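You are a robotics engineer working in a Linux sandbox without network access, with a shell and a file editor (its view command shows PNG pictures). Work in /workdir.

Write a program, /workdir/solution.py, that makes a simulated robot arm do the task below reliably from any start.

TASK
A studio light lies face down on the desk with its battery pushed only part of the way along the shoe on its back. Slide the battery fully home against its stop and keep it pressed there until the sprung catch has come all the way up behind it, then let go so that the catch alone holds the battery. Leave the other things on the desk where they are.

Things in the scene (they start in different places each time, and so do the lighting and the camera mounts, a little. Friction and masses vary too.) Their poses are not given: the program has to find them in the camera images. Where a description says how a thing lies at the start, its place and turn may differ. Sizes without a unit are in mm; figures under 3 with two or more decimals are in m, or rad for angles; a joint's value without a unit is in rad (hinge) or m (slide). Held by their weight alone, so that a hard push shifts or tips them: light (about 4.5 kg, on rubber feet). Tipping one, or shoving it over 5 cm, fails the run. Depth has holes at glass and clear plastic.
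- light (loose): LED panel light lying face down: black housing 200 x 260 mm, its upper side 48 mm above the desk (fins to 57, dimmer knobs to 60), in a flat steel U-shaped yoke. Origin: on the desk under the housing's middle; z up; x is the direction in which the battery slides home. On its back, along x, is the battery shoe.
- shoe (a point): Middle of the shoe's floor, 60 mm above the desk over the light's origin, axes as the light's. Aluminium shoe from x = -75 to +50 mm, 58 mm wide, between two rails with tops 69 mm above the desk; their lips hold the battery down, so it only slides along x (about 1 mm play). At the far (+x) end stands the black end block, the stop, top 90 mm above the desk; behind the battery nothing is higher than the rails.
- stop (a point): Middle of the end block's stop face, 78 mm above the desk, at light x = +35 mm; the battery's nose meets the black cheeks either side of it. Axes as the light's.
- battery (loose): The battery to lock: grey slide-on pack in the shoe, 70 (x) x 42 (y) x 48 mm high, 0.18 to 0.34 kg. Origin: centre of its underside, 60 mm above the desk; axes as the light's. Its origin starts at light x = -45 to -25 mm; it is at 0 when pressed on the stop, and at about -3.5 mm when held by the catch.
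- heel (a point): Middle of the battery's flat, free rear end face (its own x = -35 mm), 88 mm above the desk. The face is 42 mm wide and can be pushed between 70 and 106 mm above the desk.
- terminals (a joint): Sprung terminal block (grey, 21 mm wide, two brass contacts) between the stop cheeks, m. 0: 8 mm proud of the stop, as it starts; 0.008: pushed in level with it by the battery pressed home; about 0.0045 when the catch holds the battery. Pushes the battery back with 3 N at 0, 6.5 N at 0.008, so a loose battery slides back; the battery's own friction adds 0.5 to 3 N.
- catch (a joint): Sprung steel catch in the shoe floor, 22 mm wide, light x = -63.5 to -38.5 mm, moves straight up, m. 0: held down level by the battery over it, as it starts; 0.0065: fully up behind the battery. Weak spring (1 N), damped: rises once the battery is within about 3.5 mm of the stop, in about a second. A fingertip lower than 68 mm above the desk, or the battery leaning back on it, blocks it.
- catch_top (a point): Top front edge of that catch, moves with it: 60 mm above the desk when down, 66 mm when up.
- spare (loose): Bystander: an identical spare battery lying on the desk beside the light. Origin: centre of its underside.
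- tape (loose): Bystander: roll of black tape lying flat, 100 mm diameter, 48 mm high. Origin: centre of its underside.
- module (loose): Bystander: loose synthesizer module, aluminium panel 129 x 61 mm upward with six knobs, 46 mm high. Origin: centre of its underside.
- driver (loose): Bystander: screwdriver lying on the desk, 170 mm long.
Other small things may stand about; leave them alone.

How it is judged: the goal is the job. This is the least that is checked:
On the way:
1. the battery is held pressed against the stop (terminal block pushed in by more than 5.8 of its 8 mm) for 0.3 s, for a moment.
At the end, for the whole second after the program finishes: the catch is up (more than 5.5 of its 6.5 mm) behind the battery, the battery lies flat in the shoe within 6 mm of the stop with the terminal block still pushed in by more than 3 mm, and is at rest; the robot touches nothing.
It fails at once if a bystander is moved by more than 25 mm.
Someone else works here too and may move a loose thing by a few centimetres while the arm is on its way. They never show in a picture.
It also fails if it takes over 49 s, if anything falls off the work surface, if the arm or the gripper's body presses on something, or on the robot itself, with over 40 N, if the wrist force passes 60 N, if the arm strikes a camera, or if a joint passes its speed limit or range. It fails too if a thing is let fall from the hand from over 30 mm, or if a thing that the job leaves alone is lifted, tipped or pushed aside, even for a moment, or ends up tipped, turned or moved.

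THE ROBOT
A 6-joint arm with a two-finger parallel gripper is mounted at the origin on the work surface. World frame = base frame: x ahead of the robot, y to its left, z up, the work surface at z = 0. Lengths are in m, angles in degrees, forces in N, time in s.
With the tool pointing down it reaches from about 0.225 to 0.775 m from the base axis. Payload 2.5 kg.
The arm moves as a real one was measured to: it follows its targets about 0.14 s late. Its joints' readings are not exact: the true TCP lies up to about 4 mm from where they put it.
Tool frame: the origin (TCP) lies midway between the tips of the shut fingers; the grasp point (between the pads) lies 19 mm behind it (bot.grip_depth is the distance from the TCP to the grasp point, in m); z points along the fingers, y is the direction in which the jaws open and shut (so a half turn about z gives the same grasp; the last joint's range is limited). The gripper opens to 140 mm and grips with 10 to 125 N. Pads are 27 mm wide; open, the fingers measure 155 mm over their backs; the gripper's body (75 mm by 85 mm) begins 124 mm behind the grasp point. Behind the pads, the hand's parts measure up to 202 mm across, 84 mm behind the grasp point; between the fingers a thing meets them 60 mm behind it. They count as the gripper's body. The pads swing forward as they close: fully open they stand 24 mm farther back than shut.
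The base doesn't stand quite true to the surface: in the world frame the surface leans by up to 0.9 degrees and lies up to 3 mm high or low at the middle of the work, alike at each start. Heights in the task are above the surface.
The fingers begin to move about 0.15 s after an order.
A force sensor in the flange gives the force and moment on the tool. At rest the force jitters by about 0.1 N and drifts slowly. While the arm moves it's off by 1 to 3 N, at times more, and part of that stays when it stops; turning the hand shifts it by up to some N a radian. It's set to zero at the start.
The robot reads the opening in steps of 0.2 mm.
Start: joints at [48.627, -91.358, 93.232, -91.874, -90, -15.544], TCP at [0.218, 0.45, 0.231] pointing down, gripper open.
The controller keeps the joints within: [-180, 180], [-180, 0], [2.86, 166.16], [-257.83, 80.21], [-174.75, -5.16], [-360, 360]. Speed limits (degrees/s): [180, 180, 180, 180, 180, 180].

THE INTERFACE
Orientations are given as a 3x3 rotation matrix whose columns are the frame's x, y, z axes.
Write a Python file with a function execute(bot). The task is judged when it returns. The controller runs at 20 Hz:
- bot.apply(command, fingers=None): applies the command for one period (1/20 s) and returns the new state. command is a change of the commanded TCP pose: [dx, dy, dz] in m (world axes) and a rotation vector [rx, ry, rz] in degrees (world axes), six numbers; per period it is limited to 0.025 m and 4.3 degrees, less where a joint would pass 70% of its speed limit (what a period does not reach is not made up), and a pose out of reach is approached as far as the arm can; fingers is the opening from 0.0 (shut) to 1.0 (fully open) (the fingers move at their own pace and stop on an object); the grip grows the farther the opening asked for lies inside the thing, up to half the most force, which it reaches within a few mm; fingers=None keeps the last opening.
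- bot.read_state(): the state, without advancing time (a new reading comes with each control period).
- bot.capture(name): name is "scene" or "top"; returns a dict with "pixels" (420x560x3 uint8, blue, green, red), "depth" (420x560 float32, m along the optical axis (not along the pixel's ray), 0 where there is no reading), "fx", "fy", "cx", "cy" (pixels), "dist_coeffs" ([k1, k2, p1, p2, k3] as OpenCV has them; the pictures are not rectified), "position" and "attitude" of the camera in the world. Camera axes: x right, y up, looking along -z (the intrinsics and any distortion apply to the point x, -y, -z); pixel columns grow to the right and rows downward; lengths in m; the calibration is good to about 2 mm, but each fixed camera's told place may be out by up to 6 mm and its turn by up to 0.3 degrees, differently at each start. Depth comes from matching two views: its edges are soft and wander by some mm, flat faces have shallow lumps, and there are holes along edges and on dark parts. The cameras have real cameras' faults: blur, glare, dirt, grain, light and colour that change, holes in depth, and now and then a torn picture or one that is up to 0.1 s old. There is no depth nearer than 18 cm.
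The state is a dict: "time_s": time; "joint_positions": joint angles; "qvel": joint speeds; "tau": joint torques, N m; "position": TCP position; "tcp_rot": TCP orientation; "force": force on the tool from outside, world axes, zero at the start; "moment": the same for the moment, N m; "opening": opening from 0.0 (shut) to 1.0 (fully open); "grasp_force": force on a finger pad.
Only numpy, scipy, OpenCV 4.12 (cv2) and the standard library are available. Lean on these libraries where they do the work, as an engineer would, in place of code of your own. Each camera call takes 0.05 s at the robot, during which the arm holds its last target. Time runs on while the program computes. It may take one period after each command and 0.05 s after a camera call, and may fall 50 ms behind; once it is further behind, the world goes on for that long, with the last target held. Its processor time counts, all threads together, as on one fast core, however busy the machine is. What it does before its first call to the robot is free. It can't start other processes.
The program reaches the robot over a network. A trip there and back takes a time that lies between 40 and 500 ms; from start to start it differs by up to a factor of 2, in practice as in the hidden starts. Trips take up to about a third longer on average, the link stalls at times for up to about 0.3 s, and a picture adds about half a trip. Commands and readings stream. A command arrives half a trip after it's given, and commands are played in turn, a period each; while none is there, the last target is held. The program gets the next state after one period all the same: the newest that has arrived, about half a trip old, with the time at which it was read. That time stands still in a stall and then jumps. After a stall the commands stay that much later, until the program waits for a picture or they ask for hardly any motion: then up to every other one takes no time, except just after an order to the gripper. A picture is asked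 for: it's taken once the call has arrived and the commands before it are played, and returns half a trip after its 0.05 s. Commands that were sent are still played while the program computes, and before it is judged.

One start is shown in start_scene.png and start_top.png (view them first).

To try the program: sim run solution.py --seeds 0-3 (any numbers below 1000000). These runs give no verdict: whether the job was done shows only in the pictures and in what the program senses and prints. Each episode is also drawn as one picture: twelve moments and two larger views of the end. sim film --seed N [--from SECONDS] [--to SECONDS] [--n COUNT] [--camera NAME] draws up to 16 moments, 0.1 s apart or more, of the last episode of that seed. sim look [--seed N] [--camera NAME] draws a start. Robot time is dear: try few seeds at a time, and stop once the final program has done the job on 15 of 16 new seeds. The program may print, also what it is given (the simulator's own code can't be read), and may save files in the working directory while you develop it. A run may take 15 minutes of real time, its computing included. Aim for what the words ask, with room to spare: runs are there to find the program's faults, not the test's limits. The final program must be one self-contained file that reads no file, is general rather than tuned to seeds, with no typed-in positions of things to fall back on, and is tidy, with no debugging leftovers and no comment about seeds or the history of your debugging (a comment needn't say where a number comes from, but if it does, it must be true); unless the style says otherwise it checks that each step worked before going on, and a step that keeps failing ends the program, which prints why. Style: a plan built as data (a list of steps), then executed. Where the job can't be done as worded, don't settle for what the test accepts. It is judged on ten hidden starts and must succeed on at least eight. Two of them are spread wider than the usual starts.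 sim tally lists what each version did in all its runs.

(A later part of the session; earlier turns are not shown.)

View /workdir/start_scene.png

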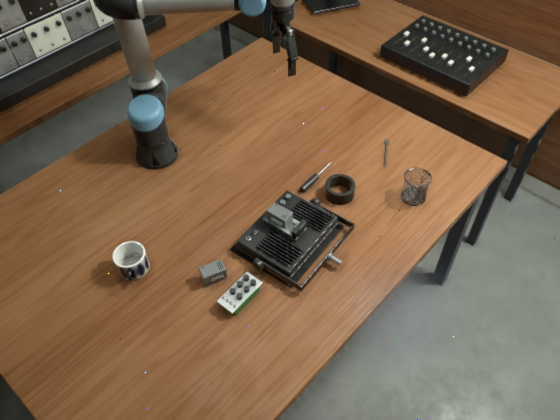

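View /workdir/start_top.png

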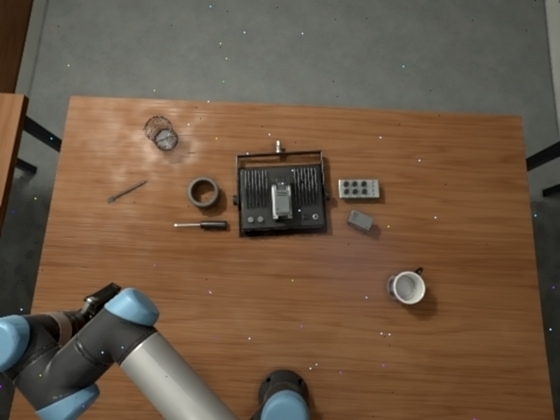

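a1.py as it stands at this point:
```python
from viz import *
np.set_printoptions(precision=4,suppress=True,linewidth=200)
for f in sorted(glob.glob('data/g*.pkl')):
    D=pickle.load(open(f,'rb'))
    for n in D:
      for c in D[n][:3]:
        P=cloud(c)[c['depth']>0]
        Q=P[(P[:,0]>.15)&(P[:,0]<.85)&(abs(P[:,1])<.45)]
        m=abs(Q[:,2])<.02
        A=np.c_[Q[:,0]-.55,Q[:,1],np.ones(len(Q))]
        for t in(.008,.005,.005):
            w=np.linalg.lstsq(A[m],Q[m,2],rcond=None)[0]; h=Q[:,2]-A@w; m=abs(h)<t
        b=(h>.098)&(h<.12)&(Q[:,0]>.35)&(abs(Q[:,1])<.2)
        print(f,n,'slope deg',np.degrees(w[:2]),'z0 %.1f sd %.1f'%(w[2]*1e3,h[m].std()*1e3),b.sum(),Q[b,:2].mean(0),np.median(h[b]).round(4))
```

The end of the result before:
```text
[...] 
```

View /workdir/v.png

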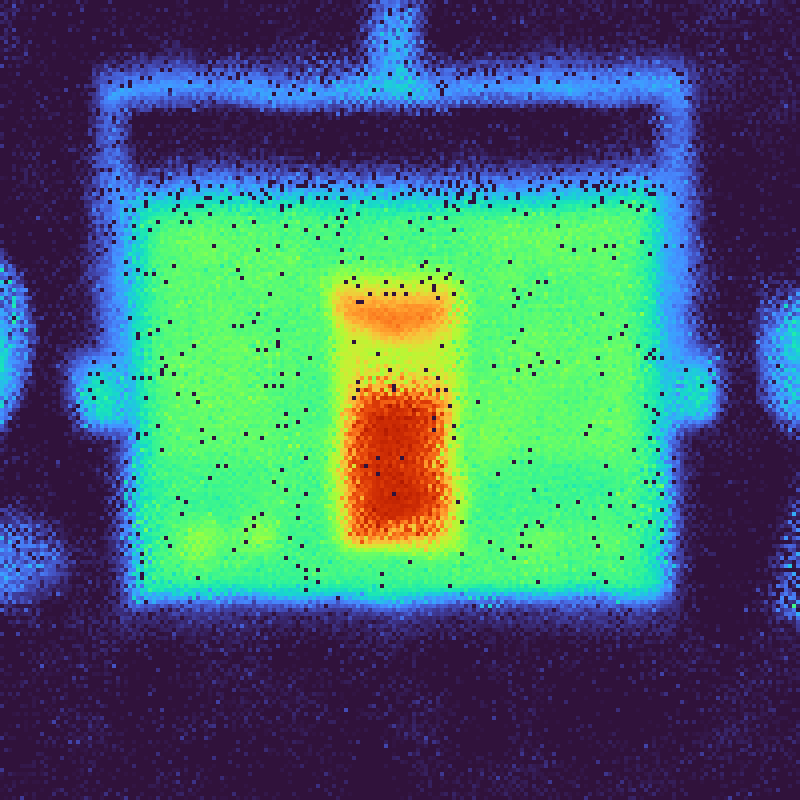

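```bash
cd /workdir; cat > solution.py <<'E'
"""Slide a studio light's battery home until its catch holds it.

The light is found by fitting a box model to the depth pictures of both cameras.
The shut fingertips push the battery's heel under force control, hold it on the
stop while the catch rises, let go, and then feel where the battery came to rest.
The job is the list PLAN at the end of this file.

Units: m, rad, N, s. "Along" is the light's x, the direction of the push.
"""
from collections import namedtuple

import cv2
import numpy as np
from scipy.optimize import least_squares
from scipy.spatial.transform import Rotation

# The light in its own frame, as boxes: (x min, x max, half width, top).
HOUSING = (-0.100, 0.100, 0.130, 0.049)
SHOE = (-0.075, 0.050, 0.029, 0.064)
END_BLOCK = (0.035, 0.050, 0.029, 0.090)
BATTERY = (-0.035, 0.035, 0.021, 0.108)      # when pressed on the stop
MID_START_SLIDE = -0.035                     # middle of the battery's range of starts

# Seeing.
CAMERAS = ("top", "scene")
AREA_MIN, AREA_MAX = np.array([0.10, -0.60]), np.array([1.00, 0.60])
CELL = 0.005                 # grid of the coarse search
TALL = 0.125                 # anything higher is not part of the light
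DEPTH_BLUR = 1.4             # softness of depth edges, pixels
MOVED = 0.006                # a larger change between looks means the light was moved

# Moving.
PERIOD = 0.05
LEAN = np.radians(8)         # the fingertips lead, so that only they touch the heel
PAD_HALF_WIDTH = 0.0135
PUSH_HEIGHT = 0.084
HOVER_HEIGHT = 0.145
TRAVEL_HEIGHT = 0.235
STAND_OFF = 0.022            # gap between pads and heel on the way down

# Pressing.
PRESS_FORCE = 15.0           # terminal spring and friction need 9.5 N at most
PRESSED_FORCE = 13.0
BUMP_FORCE = 10.0
MAX_FORCE = 30.0
STOP_DOUBT = 0.016           # how far the stop may be from where it was seen
HOLD_TIME = 3.0              # the catch needs about 1 s
BACK_OFF = 0.011             # beyond the terminal spring's 8 mm of travel
CAUGHT_GAP = 0.0058          # the catch holds the battery about 3.5 mm off the stop
LAST_TRY_TIME = 33.0         # no new attempt is begun after this
DEADLINE = 45.0

# Pose of the light, and the battery's x in the light's frame.
Sighting = namedtuple("Sighting", "x y z yaw slide")
# A step that fails is recovered by going on from the step named in `resume`.
Step = namedtuple("Step", "name action resume tries")


class StepFailed(Exception):
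    """A step's check did not pass."""


# ---------------------------------------------------------------- seeing

def turn(yaw):
    return Rotation.from_euler("z", yaw).as_matrix()


def difference(a, b):
    """a - b for two sightings, with the yaw wrapped."""
    d = np.subtract(a, b)
    d[3] = (d[3] + np.pi) % (2 * np.pi) - np.pi
    return d


class View:
    """Several pictures from one camera, as points with heights above the desk."""

    def __init__(self, shots):
        cam = shots[0]
        stack = np.ma.masked_less_equal([shot["depth"] for shot in shots], 0)
        depth = np.ma.median(stack, axis=0).filled(0)
        matrix = np.array([[cam["fx"], 0, cam["cx"]], [0, cam["fy"], cam["cy"]], [0, 0, 1]])
        rows, cols = np.indices(depth.shape, dtype=float)
        flat = cv2.undistortPoints(np.dstack([cols, rows]).reshape(-1, 1, 2), matrix,
                                   np.asarray(cam["dist_coeffs"])).reshape(*depth.shape, 2)
        rays = np.dstack([flat[..., 0], -flat[..., 1], -np.ones(depth.shape)])
        self.rays = rays @ np.asarray(cam["attitude"]).T
        self.points = cam["position"] + self.rays * depth[..., None]
        xy = self.points[..., :2]
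        self.valid = (depth > 0) & np.all((xy > AREA_MIN) & (xy < AREA_MAX), axis=2)
        self.desk = self._fit_desk()
        self.height = self.points[..., 2] - xy @ self.desk[:2] - self.desk[2]
        tall = np.uint8((depth > 0) & (self.height > TALL))
        self.valid &= cv2.dilate(tall, np.ones((7, 7))) == 0

    def _fit_desk(self):
        """The plane z = a x + b y + c of the desk, as (a, b, c)."""
        points = self.points[self.valid][::7]
        terms = np.c_[points[:, :2], np.ones(len(points))]
        plane = np.zeros(3)
        for band in (0.025, 0.010, 0.006, 0.006):
            near = np.abs(points[:, 2] - terms @ plane) < band
            if near.sum() < 300:
                raise StepFailed("the desk is not seen")
            plane = np.linalg.lstsq(terms[near], points[near, 2], rcond=None)[0]
        return plane

    def _votes(self, low, high):
        """Map of the desk: +1 where the height is in the band, -1 where not, 0 unseen."""
        xy, height = self.points[self.valid][:, :2], self.height[self.valid]
        cols, rows = np.round((xy - AREA_MIN) / CELL).astype(int).T
        size = np.round((AREA_MAX - AREA_MIN) / CELL).astype(int) + 1
        votes = np.zeros(size[::-1], np.float32)
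        np.add.at(votes, (rows, cols), np.where((height > low) & (height < high), 1, -1))
        return np.sign(votes)

    def _search(self):
        """Rough x, y, yaw: the best match of housing and battery outlines at any turn."""
        reach = round(0.19 / CELL)
        grid = np.dstack(np.meshgrid(*[np.arange(-reach, reach + 1) * CELL] * 2))
        raised, battery_high = self._votes(0.028, TALL), self._votes(0.096, TALL)
        matches = []
        for yaw in np.radians(np.arange(-180, 180, 6)):
            x, y = np.moveaxis(grid @ turn(yaw)[:2, :2], 2, 0)
            outside = np.maximum(np.abs(x) - HOUSING[1], np.abs(y) - HOUSING[2])
            housing = 2.0 * (outside < 0) - (outside < 0.02)
            battery = 3.0 * (np.abs(x - MID_START_SLIDE) < BATTERY[1]) * (np.abs(y) < BATTERY[2])
            score = sum(cv2.filter2D(votes, -1, np.float32(shape), borderType=cv2.BORDER_CONSTANT)
                        for votes, shape in ((raised, housing), (battery_high, battery)))
            _, best, _, cell = cv2.minMaxLoc(score)
            matches.append((best, *(AREA_MIN + CELL * np.array(cell)), yaw))
        return max(matches)[1:]

    def find_light(self):
        """Fit the heights that the box model would show to the heights seen."""
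        rough = self._search()
        near = self.valid & (np.linalg.norm(self.points[..., :2] - rough[:2], axis=2) < 0.19)
        if near.sum() < 2000:
            raise StepFailed("the light is not seen")
        left, top, width, rows = cv2.boundingRect(np.uint8(near))
        window = np.s_[top:top + rows, left:left + width]
        used, seen, rays = near[window], self.height[window], self.rays[window]
        # At height h above the desk, a pixel's ray is at foot + h * slant.
        slant = rays[..., :2] / (rays[..., 2] - rays[..., :2] @ self.desk[:2])[..., None]
        foot = self.points[window][..., :2] - seen[..., None] * slant

        def render(pose):
            axes = turn(pose[2])[:2, :2]
            fx, fy = cv2.split(np.float32((foot - pose[:2]) @ axes))
            sx, sy = cv2.split(np.float32(slant @ axes + 1e-12))
            image = np.zeros(seen.shape, np.float32)
            for (x0, x1, half, high), shift in ((HOUSING, 0), (SHOE, 0), (END_BLOCK, 0),
                                                (BATTERY, float(pose[3]))):
                ends = (x0 + shift - fx) / sx, (x1 + shift - fx) / sx
                sides = (-half - fy) / sy, (half - fy) / sy
                enter = np.minimum(np.minimum(np.maximum(*ends), np.maximum(*sides)), high)
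                leave = np.maximum(np.minimum(*ends), np.minimum(*sides))
                image = np.maximum(image, np.where(enter > leave, enter, 0))
            return cv2.GaussianBlur(image, (0, 0), DEPTH_BLUR)

        def misfit(pose):
            return (render(pose) - seen)[used]

        steps = np.array([0.0015, 0.0015, 0.012, 0.002])

        def slopes(pose):
            return np.column_stack([misfit(pose + d) - misfit(pose - d)
                                    for d in np.diag(steps)]) / (2 * steps)

        start = min((np.array([*rough, slide]) for slide in np.linspace(-0.06, 0, 7)),
                    key=lambda pose: np.abs(misfit(pose)).sum())
        pose = least_squares(misfit, start, slopes, x_scale=steps, loss="cauchy",
                             f_scale=0.010, ftol=1e-4, max_nfev=20).x

        model = render(pose)
        agrees = used & (np.abs(model - seen) < 0.012)
        for part, lowest, share in (("light", 0.035, 0.6), ("battery", 0.095, 0.4)):
            pixels = model > lowest
            if agrees[pixels].sum() <= share * pixels.sum():
                raise StepFailed(f"too little of the {part} is seen")
        x, y, yaw, slide = pose
        return Sighting(x, y, self.desk @ [x, y, 1], yaw, slide)


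def sight(bot, camera):
    return View([bot.capture(camera) for _ in range(3)]).find_light()


# ---------------------------------------------------------------- moving

class Arm:
    """Keeps track of the commanded pose, which the robot takes as increments."""

    def __init__(self, bot):
        self.bot = bot
        self.state = bot.read_state()
        self.target = np.array(self.state["position"])
        self.rotation = Rotation.from_matrix(self.state["tcp_rot"])
        self.force_zero = np.zeros(3)
        self.fresh = True        # False while the link stalls

    @property
    def position(self):
        return np.asarray(self.state["position"])

    @property
    def force(self):
        return self.state["force"] - self.force_zero

    def tick(self, shift=(0, 0, 0), twist=(0, 0, 0), fingers=None):
        before = self.state["time_s"]
        self.state = self.bot.apply(np.r_[shift, np.degrees(twist)], fingers)
        self.fresh = self.state["time_s"] > before
        self.target = self.target + shift
        self.rotation = Rotation.from_rotvec(twist) * self.rotation

    def rest(self, seconds):
        """Stand still for this long; returns the mean force."""
        forces = []
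        while len(forces) < round(seconds / PERIOD):
            self.tick()
            if self.fresh:
                forces.append(self.force)
        return np.mean(forces, axis=0)

    def zero_force(self):
        self.force_zero = self.force_zero + self.rest(0.2)

    def move(self, goal, rotation=None, speed=0.2, force_limit=np.inf):
        """Smooth straight move at this mean speed; checks the force and the arrival."""
        shift = goal - self.target
        twist = np.zeros(3) if rotation is None else (rotation * self.rotation.inv()).as_rotvec()
        seconds = max(np.linalg.norm(shift) / speed, np.linalg.norm(twist) / 0.8, 0.5)
        phase = np.linspace(0, np.pi, int(seconds / PERIOD) + 2)
        for share in np.diff(-np.cos(phase) / 2):
            self.tick(share * shift, share * twist)
            if np.linalg.norm(self.force) > force_limit:
                raise StepFailed(f"the hand met something ({np.linalg.norm(self.force):.0f} N)")
        self.rest(0.25)
        for _ in range(20):
            if np.linalg.norm(goal - self.position) < 0.002:
                return
            self.rest(PERIOD)
        self.target = self.position.copy()
        self.rotation = Rotation.from_matrix(self.state["tcp_rot"])
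        raise StepFailed("the arm did not reach its target")


# ---------------------------------------------------------------- the job

class Job:
    """What is known of the scene, and the actions that the plan calls."""

    def __init__(self, bot):
        self.bot = bot
        self.arm = Arm(bot)
        self.light = None
        self.camera_error = {}
        self.stop_at = None      # the pads' place along the shoe with the battery on its stop

    @property
    def time(self):
        return self.bot.read_state()["time_s"]

    @property
    def along(self):
        return turn(self.light.yaw)[:, 0]

    @property
    def pads_at(self):
        """The light-frame x of the pads' leading edge."""
        return (self.arm.position - self.light[:3]) @ self.along + PAD_HALF_WIDTH

    @property
    def push_force(self):
        return -self.arm.force @ self.along

    def behind_heel(self, height):
        x = self.light.slide + BATTERY[0] - STAND_OFF - PAD_HALF_WIDTH
        return self.light[:3] + x * self.along + [0, 0, height]

    def push_rotation(self):
        """Jaws across the shoe, so that the push is in the fingers' stiff direction."""
        down = Rotation.from_euler("ZYX", [self.light.yaw, -LEAN, np.pi])
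        return min((down, down * Rotation.from_euler("z", np.pi)),
                   key=lambda r: (r * self.arm.rotation.inv()).magnitude())

    def rise_to(self, height):
        rise = self.light.z + height - self.arm.target[2]
        if rise > 0.01:
            self.arm.move(self.arm.target + [0, 0, rise], speed=0.12)

    def creep(self, speed):
        """One period of motion along the shoe; none while the readings are stale."""
        self.arm.tick(self.along * speed * PERIOD * self.arm.fresh)
        if np.linalg.norm(self.arm.force) > MAX_FORCE:
            raise StepFailed(f"the force on the hand passed {MAX_FORCE:.0f} N")
        if self.time > DEADLINE:
            raise StepFailed("out of time")

    def look_again(self):
        """Update the light's pose; the scene camera comes first, as the arm hides the top one."""
        reasons = []
        for camera in reversed(CAMERAS):
            try:
                seen = sight(self.bot, camera)
            except StepFailed as reason:
                reasons.append(f"{camera} camera: {reason}")
                continue
            self.light = Sighting(*difference(seen, self.camera_error.get(camera, 0.0)))
            return
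        raise StepFailed("; ".join(reasons))

    # The steps. Each returns a note for the log, or raises StepFailed.

    def find_light(self):
        seen, reasons = {}, []
        for camera in CAMERAS:
            try:
                seen[camera] = sight(self.bot, camera)
            except StepFailed as reason:
                reasons.append(f"{camera} camera: {reason}")
        if not seen:
            raise StepFailed("; ".join(reasons))
        first, last = list(seen.values())[0], list(seen.values())[-1]
        gap = difference(last, first)
        if np.linalg.norm(gap[:3]) > 0.035 or abs(gap[3]) > np.radians(5):
            raise StepFailed("the cameras disagree on where the light is")
        self.light = Sighting(*(first + gap / 2))
        for camera, sighting in seen.items():
            self.camera_error[camera] = difference(sighting, self.light)
        return (f"at {np.round(self.light[:3], 3)}, turned {np.degrees(self.light.yaw):.1f} deg, "
                f"battery {-1000 * self.light.slide:.0f} mm short, seen by {' and '.join(seen)}")

    def shut_fingers(self):
        self.arm.tick(fingers=0.0)
        for _ in range(30):
            self.arm.rest(0.1)
            if self.arm.state["opening"] < 0.02:
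                return "shut"
        raise StepFailed("the fingers did not shut")

    def hover(self):
        self.rise_to(HOVER_HEIGHT)
        goal = self.behind_heel(HOVER_HEIGHT)
        if np.linalg.norm((goal - self.arm.target)[:2]) > 0.1:
            self.arm.move(self.behind_heel(TRAVEL_HEIGHT), self.push_rotation(), 0.25, MAX_FORCE)
        self.arm.move(goal, self.push_rotation(), 0.12, MAX_FORCE)
        return "above and behind the heel"

    def check_alignment(self):
        self.look_again()
        offset = np.linalg.norm((self.behind_heel(0) - self.arm.target)[:2])
        skew = (self.push_rotation() * self.arm.rotation.inv()).magnitude()
        note = f"{1000 * offset:.1f} mm and {np.degrees(skew):.1f} deg"
        if offset > MOVED or skew > np.radians(2.5):
            raise StepFailed(f"the battery has moved by {note}")
        return f"within {note}"

    def lower(self):
        self.arm.zero_force()
        self.arm.move(self.behind_heel(PUSH_HEIGHT), self.push_rotation(), 0.045, BUMP_FORCE)
        self.arm.zero_force()
        return "behind the heel, touching nothing"

    def push_home(self):
        """Push until the force says the stop is reached; slowly wherever the stop may be."""
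        if self.stop_at is None:
            slow_from = BATTERY[0] - STOP_DOUBT
        else:
            slow_from = self.stop_at - BACK_OFF
        while self.push_force < PRESSED_FORCE:
            if self.pads_at > BATTERY[0] + STOP_DOUBT:
                raise StepFailed("no stop was felt")
            fastest = 0.016 if self.pads_at < slow_from else 0.006
            self.creep(np.interp(self.push_force, [3.0, 5.0, 10.0], [fastest, 0.0025, 0.0015]))
        short = BATTERY[0] - self.pads_at
        if short > STOP_DOUBT:
            raise StepFailed(f"the battery sticks {1000 * short:.0f} mm before the stop")
        return f"stop felt {-1000 * short:+.1f} mm from where it was seen"

    def hold(self):
        """Keep the battery pressed and still for HOLD_TIME without a break."""
        began = since = self.time
        place, peak = self.pads_at, 0.0
        while self.time - since < HOLD_TIME:
            self.creep(np.clip(0.0001 * (PRESS_FORCE - self.push_force), -0.001, 0.001))
            peak = max(peak, self.push_force)
            if self.push_force < PRESSED_FORCE - 1 or abs(self.pads_at - place) > 0.001:
                since, place = self.time, self.pads_at
            if self.time - began > 2.5 * HOLD_TIME:
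                raise StepFailed("the battery does not settle against the stop")
        self.stop_at = self.pads_at
        return f"{self.push_force:.1f} N (peak {peak:.1f} N) for {self.time - since:.1f} s"

    def let_go(self):
        """Ease the battery back onto the catch, then draw clear of it."""
        start = self.arm.target
        while (start - self.arm.target) @ self.along < BACK_OFF:
            self.creep(-0.007)
        self.arm.rest(0.3)
        if abs(self.push_force) > 4:
            raise StepFailed(f"{self.push_force:.1f} N is left on the fingers")
        self.arm.zero_force()
        return "the fingers are free"

    def feel_catch(self):
        """Touch the heel lightly: without the catch, the spring would have pushed it back."""
        while self.push_force < 1.5 and self.pads_at < self.stop_at:
            self.creep(0.004)
        gap = self.stop_at - self.pads_at
        if not 0.001 < gap < CAUGHT_GAP:
            raise StepFailed(f"the battery rests {1000 * gap:.1f} mm off the stop, not on the catch")
        return f"the battery rests {1000 * gap:.1f} mm off the stop"

    def withdraw(self):
        if self.arm.target[2] < self.light.z + TALL:
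            self.arm.move(self.arm.target - 0.012 * self.along, speed=0.02)
        self.rise_to(HOVER_HEIGHT + 0.02)
        return "clear of the light"

    def check_result(self):
        self.look_again()
        note = f"the battery is seen {-1000 * self.light.slide:.0f} mm off the stop"
        if abs(self.light.slide) > 0.012:
            raise StepFailed(note)
        return note


PLAN = [
    Step("shut the fingers", Job.shut_fingers, "shut the fingers", 2),
    Step("find the light", Job.find_light, "find the light", 4),
    Step("hover", Job.hover, "hover", 2),
    Step("look from above", Job.check_alignment, "hover", 4),
    Step("lower", Job.lower, "hover", 3),
    Step("look before pushing", Job.check_alignment, "hover", 3),
    Step("push home", Job.push_home, "hover", 2),
    Step("hold for the catch", Job.hold, "hover", 2),
    Step("let go", Job.let_go, "let go", 2),
    Step("feel the catch", Job.feel_catch, "push home", 3),
    Step("withdraw", Job.withdraw, "withdraw", 2),
    Step("look at the result", Job.check_result, "hover", 2),
]


def execute(bot):
    job = Job(bot)
    names = [step.name for step in PLAN]
    failures = dict.fromkeys(names, 0)
    index = 0
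    while index < len(PLAN):
        step = PLAN[index]
        try:
            note = step.action(job)
            print(f"{job.time:5.1f} s  {step.name}: {note}")
            index += 1
        except StepFailed as reason:
            print(f"{job.time:5.1f} s  {step.name} failed: {reason}")
            failures[step.name] += 1
            if failures[step.name] >= step.tries or job.time > LAST_TRY_TIME:
                print(f"Giving up at '{step.name}': {reason}")
                if job.light is not None:
                    job.withdraw()
                return
            index = names.index(step.resume)
    print("Done: the catch holds the battery.")
E
cat > a3.py <<'E'
import pickle,glob,time,numpy as np, solution as S
np.set_printoptions(precision=1,suppress=True)
for f in sorted(glob.glob('data/g*.pkl')):
    D=pickle.load(open(f,'rb'))
    for n in D:
        for sh in (D[n][:3],D[n][3:],D[n][:1]):
            t=time.process_time(); v=S.View(sh); t1=time.process_time(); s=v.find_light()
            print(f,n,np.array(s)*[1e3,1e3,1e3,57.3,1e3],'%.2f %.2f'%(t1-t,time.process_time()-t1))
E
python a3.py
cat > tail.py <<'E'

_ex=execute
def execute(bot):
    import pickle
    L={'s':[],'c':[]}
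    class B:
        def read_state(s): return bot.read_state()
        def apply(s,c,f=None):
            r=bot.apply(c,f); L['s'].append((np.array(c),r)); return r
        def capture(s,n):
            r=bot.capture(n); L['c'].append((n,bot.read_state()['time_s'],r)); return r
    try: _ex(B())
    finally:
        k=int(L['c'][0][2]['position'][0]*1e7); print('log',k); pickle.dump(L,open(f'data/r{k}.pkl','wb'))
E
```

```text
data/g2933892.pkl top [555.2  62.7  -4.8  30.2 -37.6] 0.10 0.30
data/g2933892.pkl top [555.2  62.5  -4.9  30.1 -36.5] 0.06 0.30
data/g2933892.pkl top [555.2  62.6  -4.8  30.3 -38.1] 0.04 0.31
data/g2933892.pkl scene [560.9  52.8  -7.2  30.3 -37.4] 0.06 0.31
data/g2933892.pkl scene [560.6  53.4  -7.   30.3 -38.3] 0.04 0.29
data/g2933892.pkl scene [562.1  53.1  -7.   30.2 -38.9] 0.05 0.30
data/g3047257.pkl top [528.5  -1.    0.8 -27.8 -31.2] 0.07 0.30
data/g3047257.pkl top [528.7  -1.2   0.6 -27.9 -31.6] 0.04 0.29
data/g3047257.pkl top [528.3  -0.4   0.8 -28.3 -30.8] 0.04 0.29
data/g3047257.pkl scene [519.8   7.3  -3.1 -27.8 -31.6] 0.06 0.29
data/g3047257.pkl scene [518.1   7.3  -2.9 -27.8 -28.2] 0.04 0.30
data/g3047257.pkl scene [519.8   7.4  -2.9 -27.4 -33.2] 0.04 0.30
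data/g3115588.pkl top [684.2  60.6  -2.2 -33.3 -28. ] 0.07 0.30
data/g3115588.pkl top [684.3  60.8  -2.2 -33.2 -27. ] 0.04 0.29
data/g3115588.pkl top [684.   61.1  -2.1 -33.7 -27.2] 0.04 0.30
data/g3115588.pkl scene [679.3  63.6   8.1 -32.6 -25.8] 0.06 0.42
data/g3115588.pkl scene [679.   62.8   8.  -32.7 -27.1] 0.16 0.63
data/g3115588.pkl scene [677.8  63.2   8.  -33.1 -25.8] 0.18 0.72
data/g3187935.pkl top [510.6   0.2   4.8   5.9 -40. ] 0.25 0.42
data/g3187935.pkl top [511.   -0.4   4.7   5.5 -40.2] 0.17 0.50
data/g3187935.pkl top [510.7  -0.1   4.8   5.6 -40.7] 0.04 0.31
data/g3187935.pkl scene [513.   -0.7  -0.6   5.4 -40.5] 0.06 0.31
data/g3187935.pkl scene [513.   -2.9  -0.6   5.9 -42.8] 0.04 0.30
data/g3187935.pkl scene [511.7   1.3  -0.4   5.8 -42.7] 0.05 0.31
```

```bash
cd /workdir; cat solution.py tail.py > dev.py; sim run dev.py --seeds 1
cat > tr.py <<'E'
import pickle,sys,glob,os,numpy as np
f=sys.argv[1] if len(sys.argv)>1 else max(glob.glob('data/r*'),key=os.path.getmtime)
L=pickle.load(open(f,'rb'))['s']
R=L[-1][1]['tcp_rot']; a=R[:,2].copy(); a[2]=0; a/=np.linalg.norm(a); b=np.cross([0,0,1],a)
T=L[0][1]['position']+np.cumsum([c[:3] for c,s in L],0)
m=max(s['position']@a for c,s in L if s['position'][2]<.11)
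for i,((c,s),t) in enumerate(zip(L,T)):
    if s['position'][2]<.11 and i%3==0: print('%.2f cmd %.2f x %.2f z %.1f F %.1f %.1f %.1f'%(s['time_s'],(t@a-m)*1e3,(s['position']@a-m)*1e3,s['position'][2]*1e3,-s['force']@a,s['force']@b,s['force'][2]))
E
python tr.py
```

```text
seed 1: ran (28.62 s, 1.88 s of it while the program computed)
  peaks (forces smoothed over 0.04 s; joint_speed as a share of its limit): {'wrist_N': 15.78, 'joint_speed': 0.34}
  printed:
      0.8 s  shut the fingers: shut
      2.4 s  find the light: at [ 0.558  0.058 -0.006], turned 29.8 deg, battery 38 mm short, seen by top and scene
      5.7 s  hover: above and behind the heel
      6.5 s  look from above: within 2.1 mm and 0.2 deg
      8.6 s  lower: behind the heel, touching nothing
      9.4 s  look before pushing: within 1.9 mm and 0.2 deg
     18.0 s  push home: stop felt +4.8 mm from where it was seen
     21.0 s  hold for the catch: 15.3 N (peak 15.6 N) for 3.0 s
     23.1 s  let go: the fingers are free
     24.7 s  feel the catch: the battery rests 4.2 mm off the stop
     26.5 s  withdraw: clear of the light
     27.3 s  look at the result: the battery is seen 3 mm off the stop
    Done: the catch holds the battery.
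    log 2933892
seed 1 drawn, picture: /workdir/pics/film_5_1.png
1 run
7.65 cmd -62.78 x -63.17 z 104.3 F 2.5 -0.2 0.2
7.80 cmd -62.51 x -62.85 z 94.8 F 2.7 0.6 1.0
7.94 cmd -62.34 x -62.61 z 87.1 F 2.0 -0.1 0.6
8.10 cmd -62.28 x -62.40 z 81.2 F 2.4 0.6 0.4
8.24 cmd -62.28 x -62.34 z 78.7 F 2.3 0.9 -0.0
8.40 cmd -62.28 x -62.29 z 78.2 F 2.1 0.5 0.4
8.55 cmd -62.28 x -62.28 z 78.1 F 2.2 0.7 0.5
9.51 cmd -59.88 x -62.12 z 78.1 F 2.7 0.6 0.3
9.66 cmd -57.48 x -60.40 z 78.1 F 2.8 0.5 0.5
9.81 cmd -55.08 x -58.08 z 78.1 F 2.9 0.5 0.3
9.96 cmd -52.68 x -55.69 z 78.1 F 3.1 0.4 -0.4
10.11 cmd -50.28 x -53.30 z 78.1 F 2.9 0.6 0.4
10.26 cmd -47.88 x -50.89 z 78.1 F 2.3 0.3 -0.3
10.40 cmd -45.48 x -48.62 z 78.1 F 2.3 0.5 -0.2
10.56 cmd -43.08 x -46.09 z 78.1 F 2.5 0.5 -0.6
10.71 cmd -40.68 x -43.69 z 78.1 F 2.4 0.3 -0.3
10.86 cmd -38.28 x -41.29 z 78.1 F 2.0 0.7 0.0
11.01 cmd -35.88 x -38.98 z 78.1 F 3.8 0.7 -0.0
11.16 cmd -33.48 x -36.59 z 78.1 F 3.3 0.5 -0.6
11.31 cmd -31.08 x -34.21 z 78.0 F 3.7 0.6 -0.3
11.46 cmd -28.68 x -31.81 z 78.0 F 3.5 0.5 -0.1
11.61 cmd -26.28 x -29.42 z 78.0 F 3.7 0.8 -0.6
11.76 cmd -23.88 x -27.02 z 78.0 F 3.1 0.5 -0.9
11.91 cmd -21.48 x -24.62 z 78.0 F 3.4 0.5 -0.7
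12.06 cmd -19.08 x -22.23 z 78.0 F 3.4 0.5 -0.4
12.21 cmd -17.18 x -19.83 z 78.0 F 3.2 0.8 -0.6
12.36 cmd -16.28 x -17.78 z 78.0 F 3.2 0.6 -0.6
12.51 cmd -15.38 x -16.67 z 78.0 F 3.5 0.8 -0.0
12.66 cmd -14.48 x -15.75 z 78.0 F 3.8 1.1 -0.1
12.81 cmd -13.58 x -14.84 z 78.0 F 3.5 1.2 -0.4
12.96 cmd -12.68 x -13.95 z 78.0 F 3.2 0.7 -0.4
13.10 cmd -11.78 x -13.09 z 78.0 F 3.4 0.5 -0.6
13.26 cmd -10.88 x -12.14 z 78.0 F 3.3 0.9 -0.6
13.40 cmd -9.98 x -11.29 z 78.0 F 3.4 0.4 -0.2
13.56 cmd -9.08 x -10.34 z 78.0 F 3.1 0.7 -0.3
13.71 cmd -8.18 x -9.44 z 78.0 F 3.3 0.7 -0.8
13.86 cmd -7.28 x -8.63 z 78.0 F 4.6 1.1 -1.0
14.01 cmd -6.66 x -8.04 z 77.8 F 6.8 0.6 -0.4
14.16 cmd -6.23 x -7.38 z 77.8 F 7.1 0.8 0.2
14.31 cmd -5.85 x -6.93 z 77.8 F 7.2 0.7 0.2
14.45 cmd -5.49 x -6.58 z 77.8 F 8.3 1.0 0.1
14.61 cmd -5.14 x -6.22 z 77.8 F 8.1 1.0 0.2
14.76 cmd -4.80 x -5.88 z 77.8 F 7.8 1.1 0.0
14.91 cmd -4.45 x -5.54 z 77.8 F 8.4 1.0 0.4
15.06 cmd -4.11 x -5.21 z 77.8 F 8.2 0.7 0.1
15.21 cmd -3.77 x -4.89 z 77.8 F 9.0 0.5 0.3
15.36 cmd -3.45 x -4.57 z 77.8 F 8.9 0.5 0.3
15.51 cmd -3.13 x -4.25 z 77.8 F 8.8 0.7 0.5
15.66 cmd -2.81 x -3.94 z 77.8 F 9.2 0.5 0.4
15.81 cmd -2.50 x -3.64 z 77.8 F 9.1 0.8 0.4
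15.96 cmd -2.19 x -3.34 z 77.7 F 10.0 0.9 0.6
16.11 cmd -1.90 x -3.05 z 77.7 F 10.4 0.2 0.7
16.26 cmd -1.62 x -2.77 z 77.7 F 10.2 0.5 0.9
16.40 cmd -1.34 x -2.52 z 77.7 F 10.2 0.3 0.7
16.56 cmd -1.07 x -2.24 z 77.7 F 10.4 0.6 0.4
16.71 cmd -0.79 x -1.97 z 77.7 F 10.5 0.8 0.8
16.86 cmd -0.53 x -1.71 z 77.7 F 10.7 0.8 1.1
17.01 cmd -0.26 x -1.46 z 77.7 F 11.0 0.7 1.2
17.16 cmd -0.00 x -1.20 z 77.7 F 10.9 0.7 1.6
17.31 cmd 0.25 x -0.95 z 77.7 F 10.8 0.9 1.2
17.45 cmd 0.51 x -0.72 z 77.7 F 11.0 1.0 1.7
17.61 cmd 0.76 x -0.47 z 77.7 F 11.3 1.0 1.6
17.76 cmd 1.01 x -0.27 z 77.7 F 12.0 1.0 2.1
17.91 cmd 1.23 x -0.17 z 77.7 F 13.8 1.1 3.6
18.06 cmd 1.39 x -0.08 z 77.7 F 15.5 1.3 4.8
18.21 cmd 1.41 x -0.02 z 77.7 F 17.2 1.6 5.2
18.36 cmd 1.40 x -0.00 z 77.7 F 17.4 1.6 5.6
18.51 cmd 1.40 x -0.00 z 77.7 F 17.6 1.2 5.8
18.66 cmd 1.39 x -0.00 z 77.7 F 17.4 1.4 5.9
18.81 cmd 1.38 x -0.01 z 77.7 F 17.2 1.2 5.6
18.96 cmd 1.38 x -0.01 z 77.7 F 17.1 0.9 5.6
19.11 cmd 1.38 x -0.01 z 77.7 F 17.7 1.2 5.7
19.26 cmd 1.37 x -0.02 z 77.7 F 17.6 1.0 5.5
19.41 cmd 1.37 x -0.02 z 77.7 F 17.1 1.3 5.6
19.56 cmd 1.37 x -0.02 z 77.7 F 17.3 1.1 5.5
19.70 cmd 1.36 x -0.02 z 77.7 F 17.2 0.9 5.6
19.85 cmd 1.36 x -0.03 z 77.7 F 17.2 1.1 5.7
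20.01 cmd 1.36 x -0.03 z 77.7 F 17.0 1.3 5.4
20.16 cmd 1.36 x -0.03 z 77.7 F 17.1 1.3 5.4
20.31 cmd 1.36 x -0.03 z 77.7 F 17.2 1.1 5.4
20.46 cmd 1.36 x -0.03 z 77.7 F 17.1 1.2 5.6
20.61 cmd 1.36 x -0.03 z 77.7 F 17.3 1.2 5.4
20.76 cmd 1.35 x -0.03 z 77.7 F 17.2 1.1 5.7
20.91 cmd 1.35 x -0.03 z 77.7 F 17.3 0.9 5.4
21.06 cmd 1.00 x -0.04 z 77.7 F 17.1 1.1 5.7
21.21 cmd -0.05 x -0.16 z 77.7 F 14.1 0.2 3.5
21.35 cmd -1.10 x -0.53 z 77.8 F 8.0 0.3 -0.5
21.50 cmd -2.15 x -1.40 z 77.8 F 7.6 0.5 -0.2
21.65 cmd -3.20 x -2.42 z 77.8 F 6.6 0.4 -0.5
21.81 cmd -4.25 x -3.49 z 77.8 F 6.1 -0.1 -0.4
21.95 cmd -5.30 x -4.24 z 77.9 F 2.9 0.2 -1.3
22.11 cmd -6.35 x -5.03 z 78.1 F 1.8 0.7 -0.4
22.26 cmd -7.40 x -6.08 z 78.1 F 1.5 0.5 -0.2
22.41 cmd -8.45 x -7.13 z 78.1 F 1.9 0.7 -0.2
22.56 cmd -9.50 x -8.18 z 78.1 F 1.8 0.1 0.4
22.71 cmd -9.85 x -9.23 z 78.1 F 1.7 0.7 -0.3
22.86 cmd -9.85 x -9.76 z 78.1 F 1.5 0.7 0.4
23.01 cmd -9.85 x -9.84 z 78.1 F 1.4 0.5 0.1
23.16 cmd -9.65 x -9.85 z 78.1 F 1.5 0.3 0.3
23.31 cmd -9.05 x -9.69 z 78.1 F 1.8 0.3 0.0
23.46 cmd -8.45 x -9.19 z 78.1 F 1.8 0.8 -0.0
23.61 cmd -7.85 x -8.60 z 78.1 F 1.8 0.7 -0.2
23.76 cmd -7.25 x -8.01 z 78.1 F 1.8 0.6 0.1
23.91 cmd -6.65 x -7.40 z 78.1 F 2.0 0.5 -0.3
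24.05 cmd -6.05 x -6.83 z 78.1 F 2.4 0.5 -0.5
24.21 cmd -5.45 x -6.20 z 78.1 F 2.5 0.5 -0.2
24.35 cmd -4.85 x -5.63 z 78.1 F 2.7 0.4 0.4
24.51 cmd -4.25 x -5.00 z 78.1 F 2.1 0.7 -0.4
24.66 cmd -3.65 x -4.41 z 78.1 F 2.3 0.5 -0.6
24.81 cmd -4.25 x -4.04 z 78.0 F 5.5 0.9 2.0
24.96 cmd -7.90 x -4.32 z 78.1 F 2.0 0.6 0.1
25.11 cmd -12.45 x -7.06 z 78.1 F 1.3 0.4 0.1
25.26 cmd -15.25 x -11.29 z 78.1 F 1.7 0.5 -0.0
25.41 cmd -15.45 x -14.44 z 78.1 F 2.1 0.3 -0.5
25.55 cmd -15.45 x -15.31 z 78.1 F 1.8 0.4 -0.9
25.70 cmd -15.45 x -15.48 z 78.2 F 1.4 0.3 -0.7
25.85 cmd -15.45 x -15.61 z 84.1 F 1.3 0.4 -1.5
26.01 cmd -15.45 x -15.46 z 104.0 F 2.3 0.7 -0.9
```

View /workdir/pics/film_5_1.png

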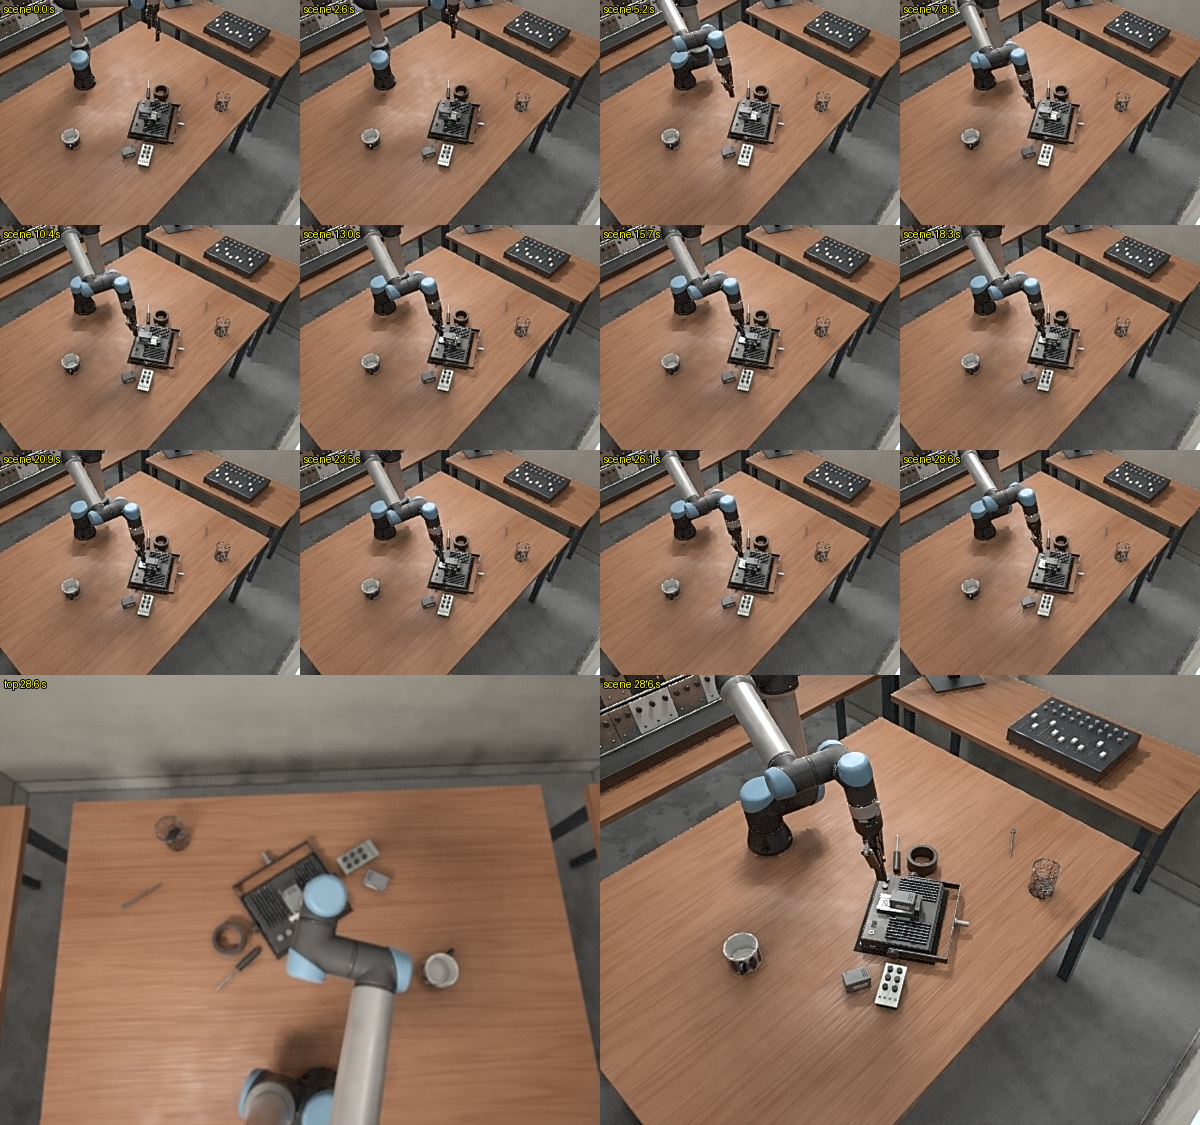

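```bash
cd /workdir; python - <<'E'
s=open('solution.py').read()
def r(a,b):
    global s
    assert s.count(a)==1,a
    s=s.replace(a,b)
r("PUSH_HEIGHT = 0.084","PUSH_HEIGHT = 0.087")
r("HOVER_HEIGHT = 0.145","HOVER_HEIGHT = 0.135")
r("BUMP_FORCE = 10.0","TOUCH_FORCE = 2.5\nBUMP_FORCE = 7.0")
r("self.push_force < 1.5","self.push_force < TOUCH_FORCE")
r("DEADLINE = 45.0","DEADLINE = 44.0")
r("0.045, BUMP_FORCE","0.02, BUMP_FORCE")
r('''    def rise_to(self, height):
        rise = self.light.z + height - self.arm.target[2]
        if rise > 0.01:
            self.arm.move(self.arm.target + [0, 0, rise], speed=0.12)

''','')
r("        self.rise_to(HOVER_HEIGHT)\n","        self.withdraw()\n")
r('''            self.arm.move(self.arm.target - 0.012 * self.along, speed=0.02)
        self.rise_to(HOVER_HEIGHT + 0.02)
''','''            self.arm.move(self.arm.position - 0.012 * self.along + [0, 0, 0.006], speed=0.025)
            self.arm.move(np.r_[self.arm.target[:2], self.light.z + CLEAR_HEIGHT], speed=0.12)
''')
r("TRAVEL_HEIGHT =","CLEAR_HEIGHT = 0.165\nTRAVEL_HEIGHT =")
r('''                    job.withdraw()
''','''                    with suppress(StepFailed):
                        job.withdraw()
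''')
r("from collections import namedtuple\n","from collections import namedtuple\nfrom contextlib import suppress\n")
open('solution.py','w').write(s)
E
cat solution.py tail.py > dev.py; sim run dev.py --seeds 4-7
```

```text
seed 4: ran (29.45 s, 1.92 s of it while the program computed)
  peaks (forces smoothed over 0.04 s; joint_speed as a share of its limit): {'wrist_N': 17.18, 'joint_speed': 0.58}
  printed:
      0.8 s  shut the fingers: shut
      2.3 s  find the light: at [ 0.582  0.113 -0.004], turned -28.3 deg, battery 33 mm short, seen by top and scene
      5.7 s  hover: above and behind the heel
      6.5 s  look from above: within 0.9 mm and 0.4 deg
      9.5 s  lower: behind the heel, touching nothing
     10.2 s  look before pushing: within 1.8 mm and 0.3 deg
     18.9 s  push home: stop felt +5.3 mm from where it was seen
     21.9 s  hold for the catch: 15.0 N (peak 15.4 N) for 3.0 s
     24.0 s  let go: the fingers are free
     25.6 s  feel the catch: the battery rests 4.0 mm off the stop
     27.4 s  withdraw: clear of the light
     28.1 s  look at the result: the battery is seen 4 mm off the stop
    Done: the catch holds the battery.
    log 2959490
seed 5: ran (30.06 s, 1.91 s of it while the program computed)
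  peaks (forces smoothed over 0.04 s; joint_speed as a share of its limit): {'wrist_N': 17.38, 'joint_speed': 0.2}
  printed:
      0.8 s  shut the fingers: shut
      2.3 s  find the light: at [ 0.507  0.166 -0.001], turned -14.8 deg, battery 46 mm short, seen by top and scene
      5.4 s  hover: above and behind the heel
      6.2 s  look from above: within 2.8 mm and 0.9 deg
      9.3 s  lower: behind the heel, touching nothing
     10.0 s  look before pushing: within 3.1 mm and 0.2 deg
     19.4 s  push home: stop felt +3.9 mm from where it was seen
     22.4 s  hold for the catch: 15.3 N (peak 15.4 N) for 3.0 s
     24.5 s  let go: the fingers are free
     26.2 s  feel the catch: the battery rests 3.9 mm off the stop
     28.0 s  withdraw: clear of the light
     28.7 s  look at the result: the battery is seen -2 mm off the stop
    Done: the catch holds the battery.
    log 3050514
seed 6: ran (28.49 s, 1.94 s of it while the program computed)
  peaks (forces smoothed over 0.04 s; joint_speed as a share of its limit): {'wrist_N': 18.45, 'joint_speed': 0.32}
  printed:
      0.8 s  shut the fingers: shut
      2.5 s  find the light: at [ 0.541 -0.017  0.002], turned -8.7 deg, battery 25 mm short, seen by top and scene
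      5.9 s  hover: above and behind the heel
      6.6 s  look from above: within 0.8 mm and 0.4 deg
      9.7 s  lower: behind the heel, touching nothing
     10.4 s  look before pushing: within 2.3 mm and 1.8 deg
     17.7 s  push home: stop felt +1.1 mm from where it was seen
     20.7 s  hold for the catch: 14.6 N (peak 16.2 N) for 3.0 s
     22.8 s  let go: the fingers are free
     24.7 s  feel the catch: the battery rests 3.7 mm off the stop
     26.4 s  withdraw: clear of the light
     27.1 s  look at the result: the battery is seen 5 mm off the stop
    Done: the catch holds the battery.
    log 3319500
seed 7: ran (29.97 s, 1.87 s of it while the program computed)
  peaks (forces smoothed over 0.04 s; joint_speed as a share of its limit): {'wrist_N': 17.69, 'joint_speed': 0.22}
  printed:
      0.8 s  shut the fingers: shut
      2.3 s  find the light: at [ 0.55   0.2   -0.003], turned -18.6 deg, battery 39 mm short, seen by top and scene
      5.5 s  hover: above and behind the heel
      6.3 s  look from above: within 2.0 mm and 0.2 deg
      9.4 s  lower: behind the heel, touching nothing
     10.1 s  look before pushing: within 2.2 mm and 1.0 deg
     19.4 s  push home: stop felt +6.3 mm from where it was seen
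     22.4 s  hold for the catch: 15.1 N (peak 15.9 N) for 3.0 s
     24.5 s  let go: the fingers are free
     26.1 s  feel the catch: the battery rests 4.2 mm off the stop
     27.9 s  withdraw: clear of the light
     28.6 s  look at the result: the battery is seen 6 mm off the stop
    Done: the catch holds the battery.
    log 2923065
seed 4 drawn, picture: /workdir/pics/film_9_4.png
seed 5 drawn, picture: /workdir/pics/film_9_5.png
seed 6 drawn, picture: /workdir/pics/film_9_6.png
seed 7 drawn, picture: /workdir/pics/film_9_7.png
4 run
```

```bash
cd /workdir; cat > a4.py <<'E'
import pickle,glob,numpy as np,types
src=open('solution.py').read().replace("            pixels = model > lowest\n","            pixels = model > lowest; SH.append(agrees[pixels].mean())\n")
S=types.ModuleType('S'); S.SH=[]; exec(src,S.__dict__)
np.set_printoptions(precision=1,suppress=True,linewidth=200)
rng=np.random.default_rng(0)
for f in sorted(glob.glob('data/r*.pkl')):
    L=pickle.load(open(f,'rb')); C=L['c']; print(f)
    for i in range(0,len(C),3):
        sh=[c[2] for c in C[i:i+3]]; S.SH.clear(); s=S.View(sh).find_light(); shr=np.array(S.SH)*100
        E=[]
        for k in range(3):
            a=rng.uniform(-3.14,3.14); R=S.turn(a); o=np.array([s.x,s.y,0]); n=np.array([rng.uniform(.4,.75),rng.uniform(-.3,.3),0])
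            s2=S.View([dict(c,position=R@(c['position']-o)+n,attitude=R@c['attitude']) for c in sh]).find_light()
            E.append(abs(S.difference(s2,(n[0],n[1],s.z,s.yaw+a,s.slide))))
        k=[1e3,1e3,1e3,57.3,1e3]
        print('  ',C[i][0],'%.1f'%C[i][1],np.array(s)*k,'share',shr,'rot err',np.max(E,0)*k)
    q=np.array([abs(s['qvel']).max() for c,s in L['s']]); t=np.array([s['time_s'] for c,s in L['s']]); j=q.argmax()
    print('   qvel',q[j-8:j+3],np.diff(t)[j-8:j+3]*1e3,'stalls',[(round(t[i],1),round(d,2)) for i,d in enumerate(np.diff(t)) if .12<d<.6])
E
python a4.py
```

```text
data/r2923065.pkl
   top 1.0 [551.3 194.2  -1.8 -18.8 -37.7] share [98.6 95.9] rot err [0.1 0.1 0.  0.1 0.1]
   scene 1.7 [548.7 205.7  -4.  -18.4 -40.4] share [93.4 97.2] rot err [0.3 0.3 0.1 0.1 1.1]
   scene 5.7 [548.1 204.4  -4.1 -18.2 -41. ] share [94.1 98.1] rot err [0.1 0.3 0.6 0.6 0.9]
   scene 9.5 [548.5 204.5  -3.9 -19.3 -41.7] share [93.8 97.2] rot err [0.1 0.2 0.2 0.2 0.2]
   scene 28.0 [549.6 203.4  -4.  -18.2  -7.6] share [95.8 99.1] rot err [0.2 0.3 0.4 0.5 0.8]
   qvel [34.  35.6 37.1 38.2 39.1 39.8 40.3 40.4 40.5 40.2 39.5] [50. 50. 50. 50. 50. 50. 50. 50. 50. 50. 50.] stalls [(np.float64(11.4), np.float64(0.26))]
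data/r2933892.pkl
   top 1.0 [555.3  62.1  -4.8  30.1 -36.6] share [99.2 98.9] rot err [0.3 0.1 0.2 0.1 0.2]
   scene 1.8 [561.3  53.7  -7.3  29.5 -39.7] share [96.3 98.9] rot err [0.1 0.2 0.2 0.3 0.3]
   scene 5.8 [561.1  54.1  -7.1  29.7 -37.7] share [97.9 97.7] rot err [0.2 0.2 0.4 0.4 0.5]
   scene 8.7 [561.2  52.5  -7.1  29.4 -38.6] share [96.7 96.9] rot err [0.2 0.1 0.3 0.1 0.3]
   scene 26.6 [561.2  53.1  -7.2  30.1  -4.7] share [95.5 99.3] rot err [0.1 0.3 0.1 0.1 0.2]
   qvel [43.1 45.9 49.8 52.7 54.9 57.4 59.1 60.1 60.4 60.1 59.2] [41.7 58.3 50.  41.7 58.3 50.  50.  50.  50.  50.  50. ] stalls []
data/r2959490.pkl
   top 0.9 [584.8 115.2 -10.3 -28.9 -33.1] share [98.6 98.9] rot err [0.1 0.1 0.3 0.  0.3]
   scene 1.7 [579.7 110.5   1.8 -27.8 -33.4] share [97.8 96.5] rot err [0.3 0.3 0.4 0.4 0.5]
   scene 5.8 [580.3 109.9   2.2 -28.2 -33.6] share [96.  95.6] rot err [0.6 0.6 0.2 0.8 0.5]
   scene 9.6 [579.9 109.7   2.2 -27.8 -34.8] share [95.7 94.8] rot err [0.3 0.3 0.2 0.6 1.4]
   scene 27.5 [579.3 109.7   2.1 -28.5  -4.6] share [96.2 98.4] rot err [0.6 0.6 0.4 0.4 0.9]
   qvel [ 82.7  87.4  91.5  95.1  98.2 100.5 102.2 103.1 103.7 103.4 102.5] [50.  50.  50.  50.  50.  50.  41.7 58.3 41.7 50.  50. ] stalls [(np.float64(4.0), np.float64(0.26))]
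data/r3050514.pkl
   top 0.9 [508.3 168.3   2.4 -14.6 -42.2] share [ 99.1 100. ] rot err [0.1 0.1 0.1 0.  0.1]
   scene 1.7 [505.1 163.5  -4.7 -15.  -49. ] share [95.  95.7] rot err [0.3 0.1 0.7 0.  0.6]
   scene 5.6 [505.2 162.4  -4.7 -14.2 -49.4] share [92.7 96.6] rot err [1.3 0.7 0.5 0.8 2.4]
   scene 9.4 [506.2 163.8  -4.7 -14.4 -47.7] share [93.3 98.6] rot err [0.5 0.3 0.3 0.3 1. ]
   scene 28.1 [504.3 163.1  -4.7 -13.6  -1.2] share [95.1 97.8] rot err [0.2 0.2 0.4 0.5 0.6]
   qvel [26.2 28.5 30.6 32.1 33.1 34.2 34.8 35.4 35.5 35.5 35.2] [50.  58.3 50.  41.7 58.3 41.7 50.  50.  50.  58.3 41.7] stalls [(np.float64(15.3), np.float64(0.14))]
data/r3319500.pkl
   top 0.9 [536.9 -16.4  -2.1  -8.8 -24.7] share [97.7 98.2] rot err [0.2 0.2 0.  0.1 0.2]
   scene 1.9 [545.2 -17.6   5.9  -8.6 -25.2] share [95.6 96.4] rot err [0.3 0.4 0.2 0.4 0.4]
   scene 6.0 [545.7 -18.5   6.2  -9.1 -26.6] share [96.3 96.9] rot err [0.8 0.6 0.3 0.6 0.7]
   scene 9.8 [545.  -17.5   6.1  -7.3 -25. ] share [95.9 97.6] rot err [0.6 0.7 0.2 0.5 0.6]
   scene 26.5 [545.4 -18.6   6.1  -7.6  -4.8] share [96.9 96.8] rot err [0.1 0.3 0.4 0.1 0.3]
   qvel [41.9 44.7 48.2 51.  53.  55.6 57.  58.  58.3 58.2 57.1] [41.7 58.3 50.  41.7 58.3 50.  50.  50.  33.3 66.7 50. ] stalls [(np.float64(12.2), np.float64(0.17)), (np.float64(17.0), np.float64(0.19)), (np.float64(20.2), np.float64(0.19))]
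```

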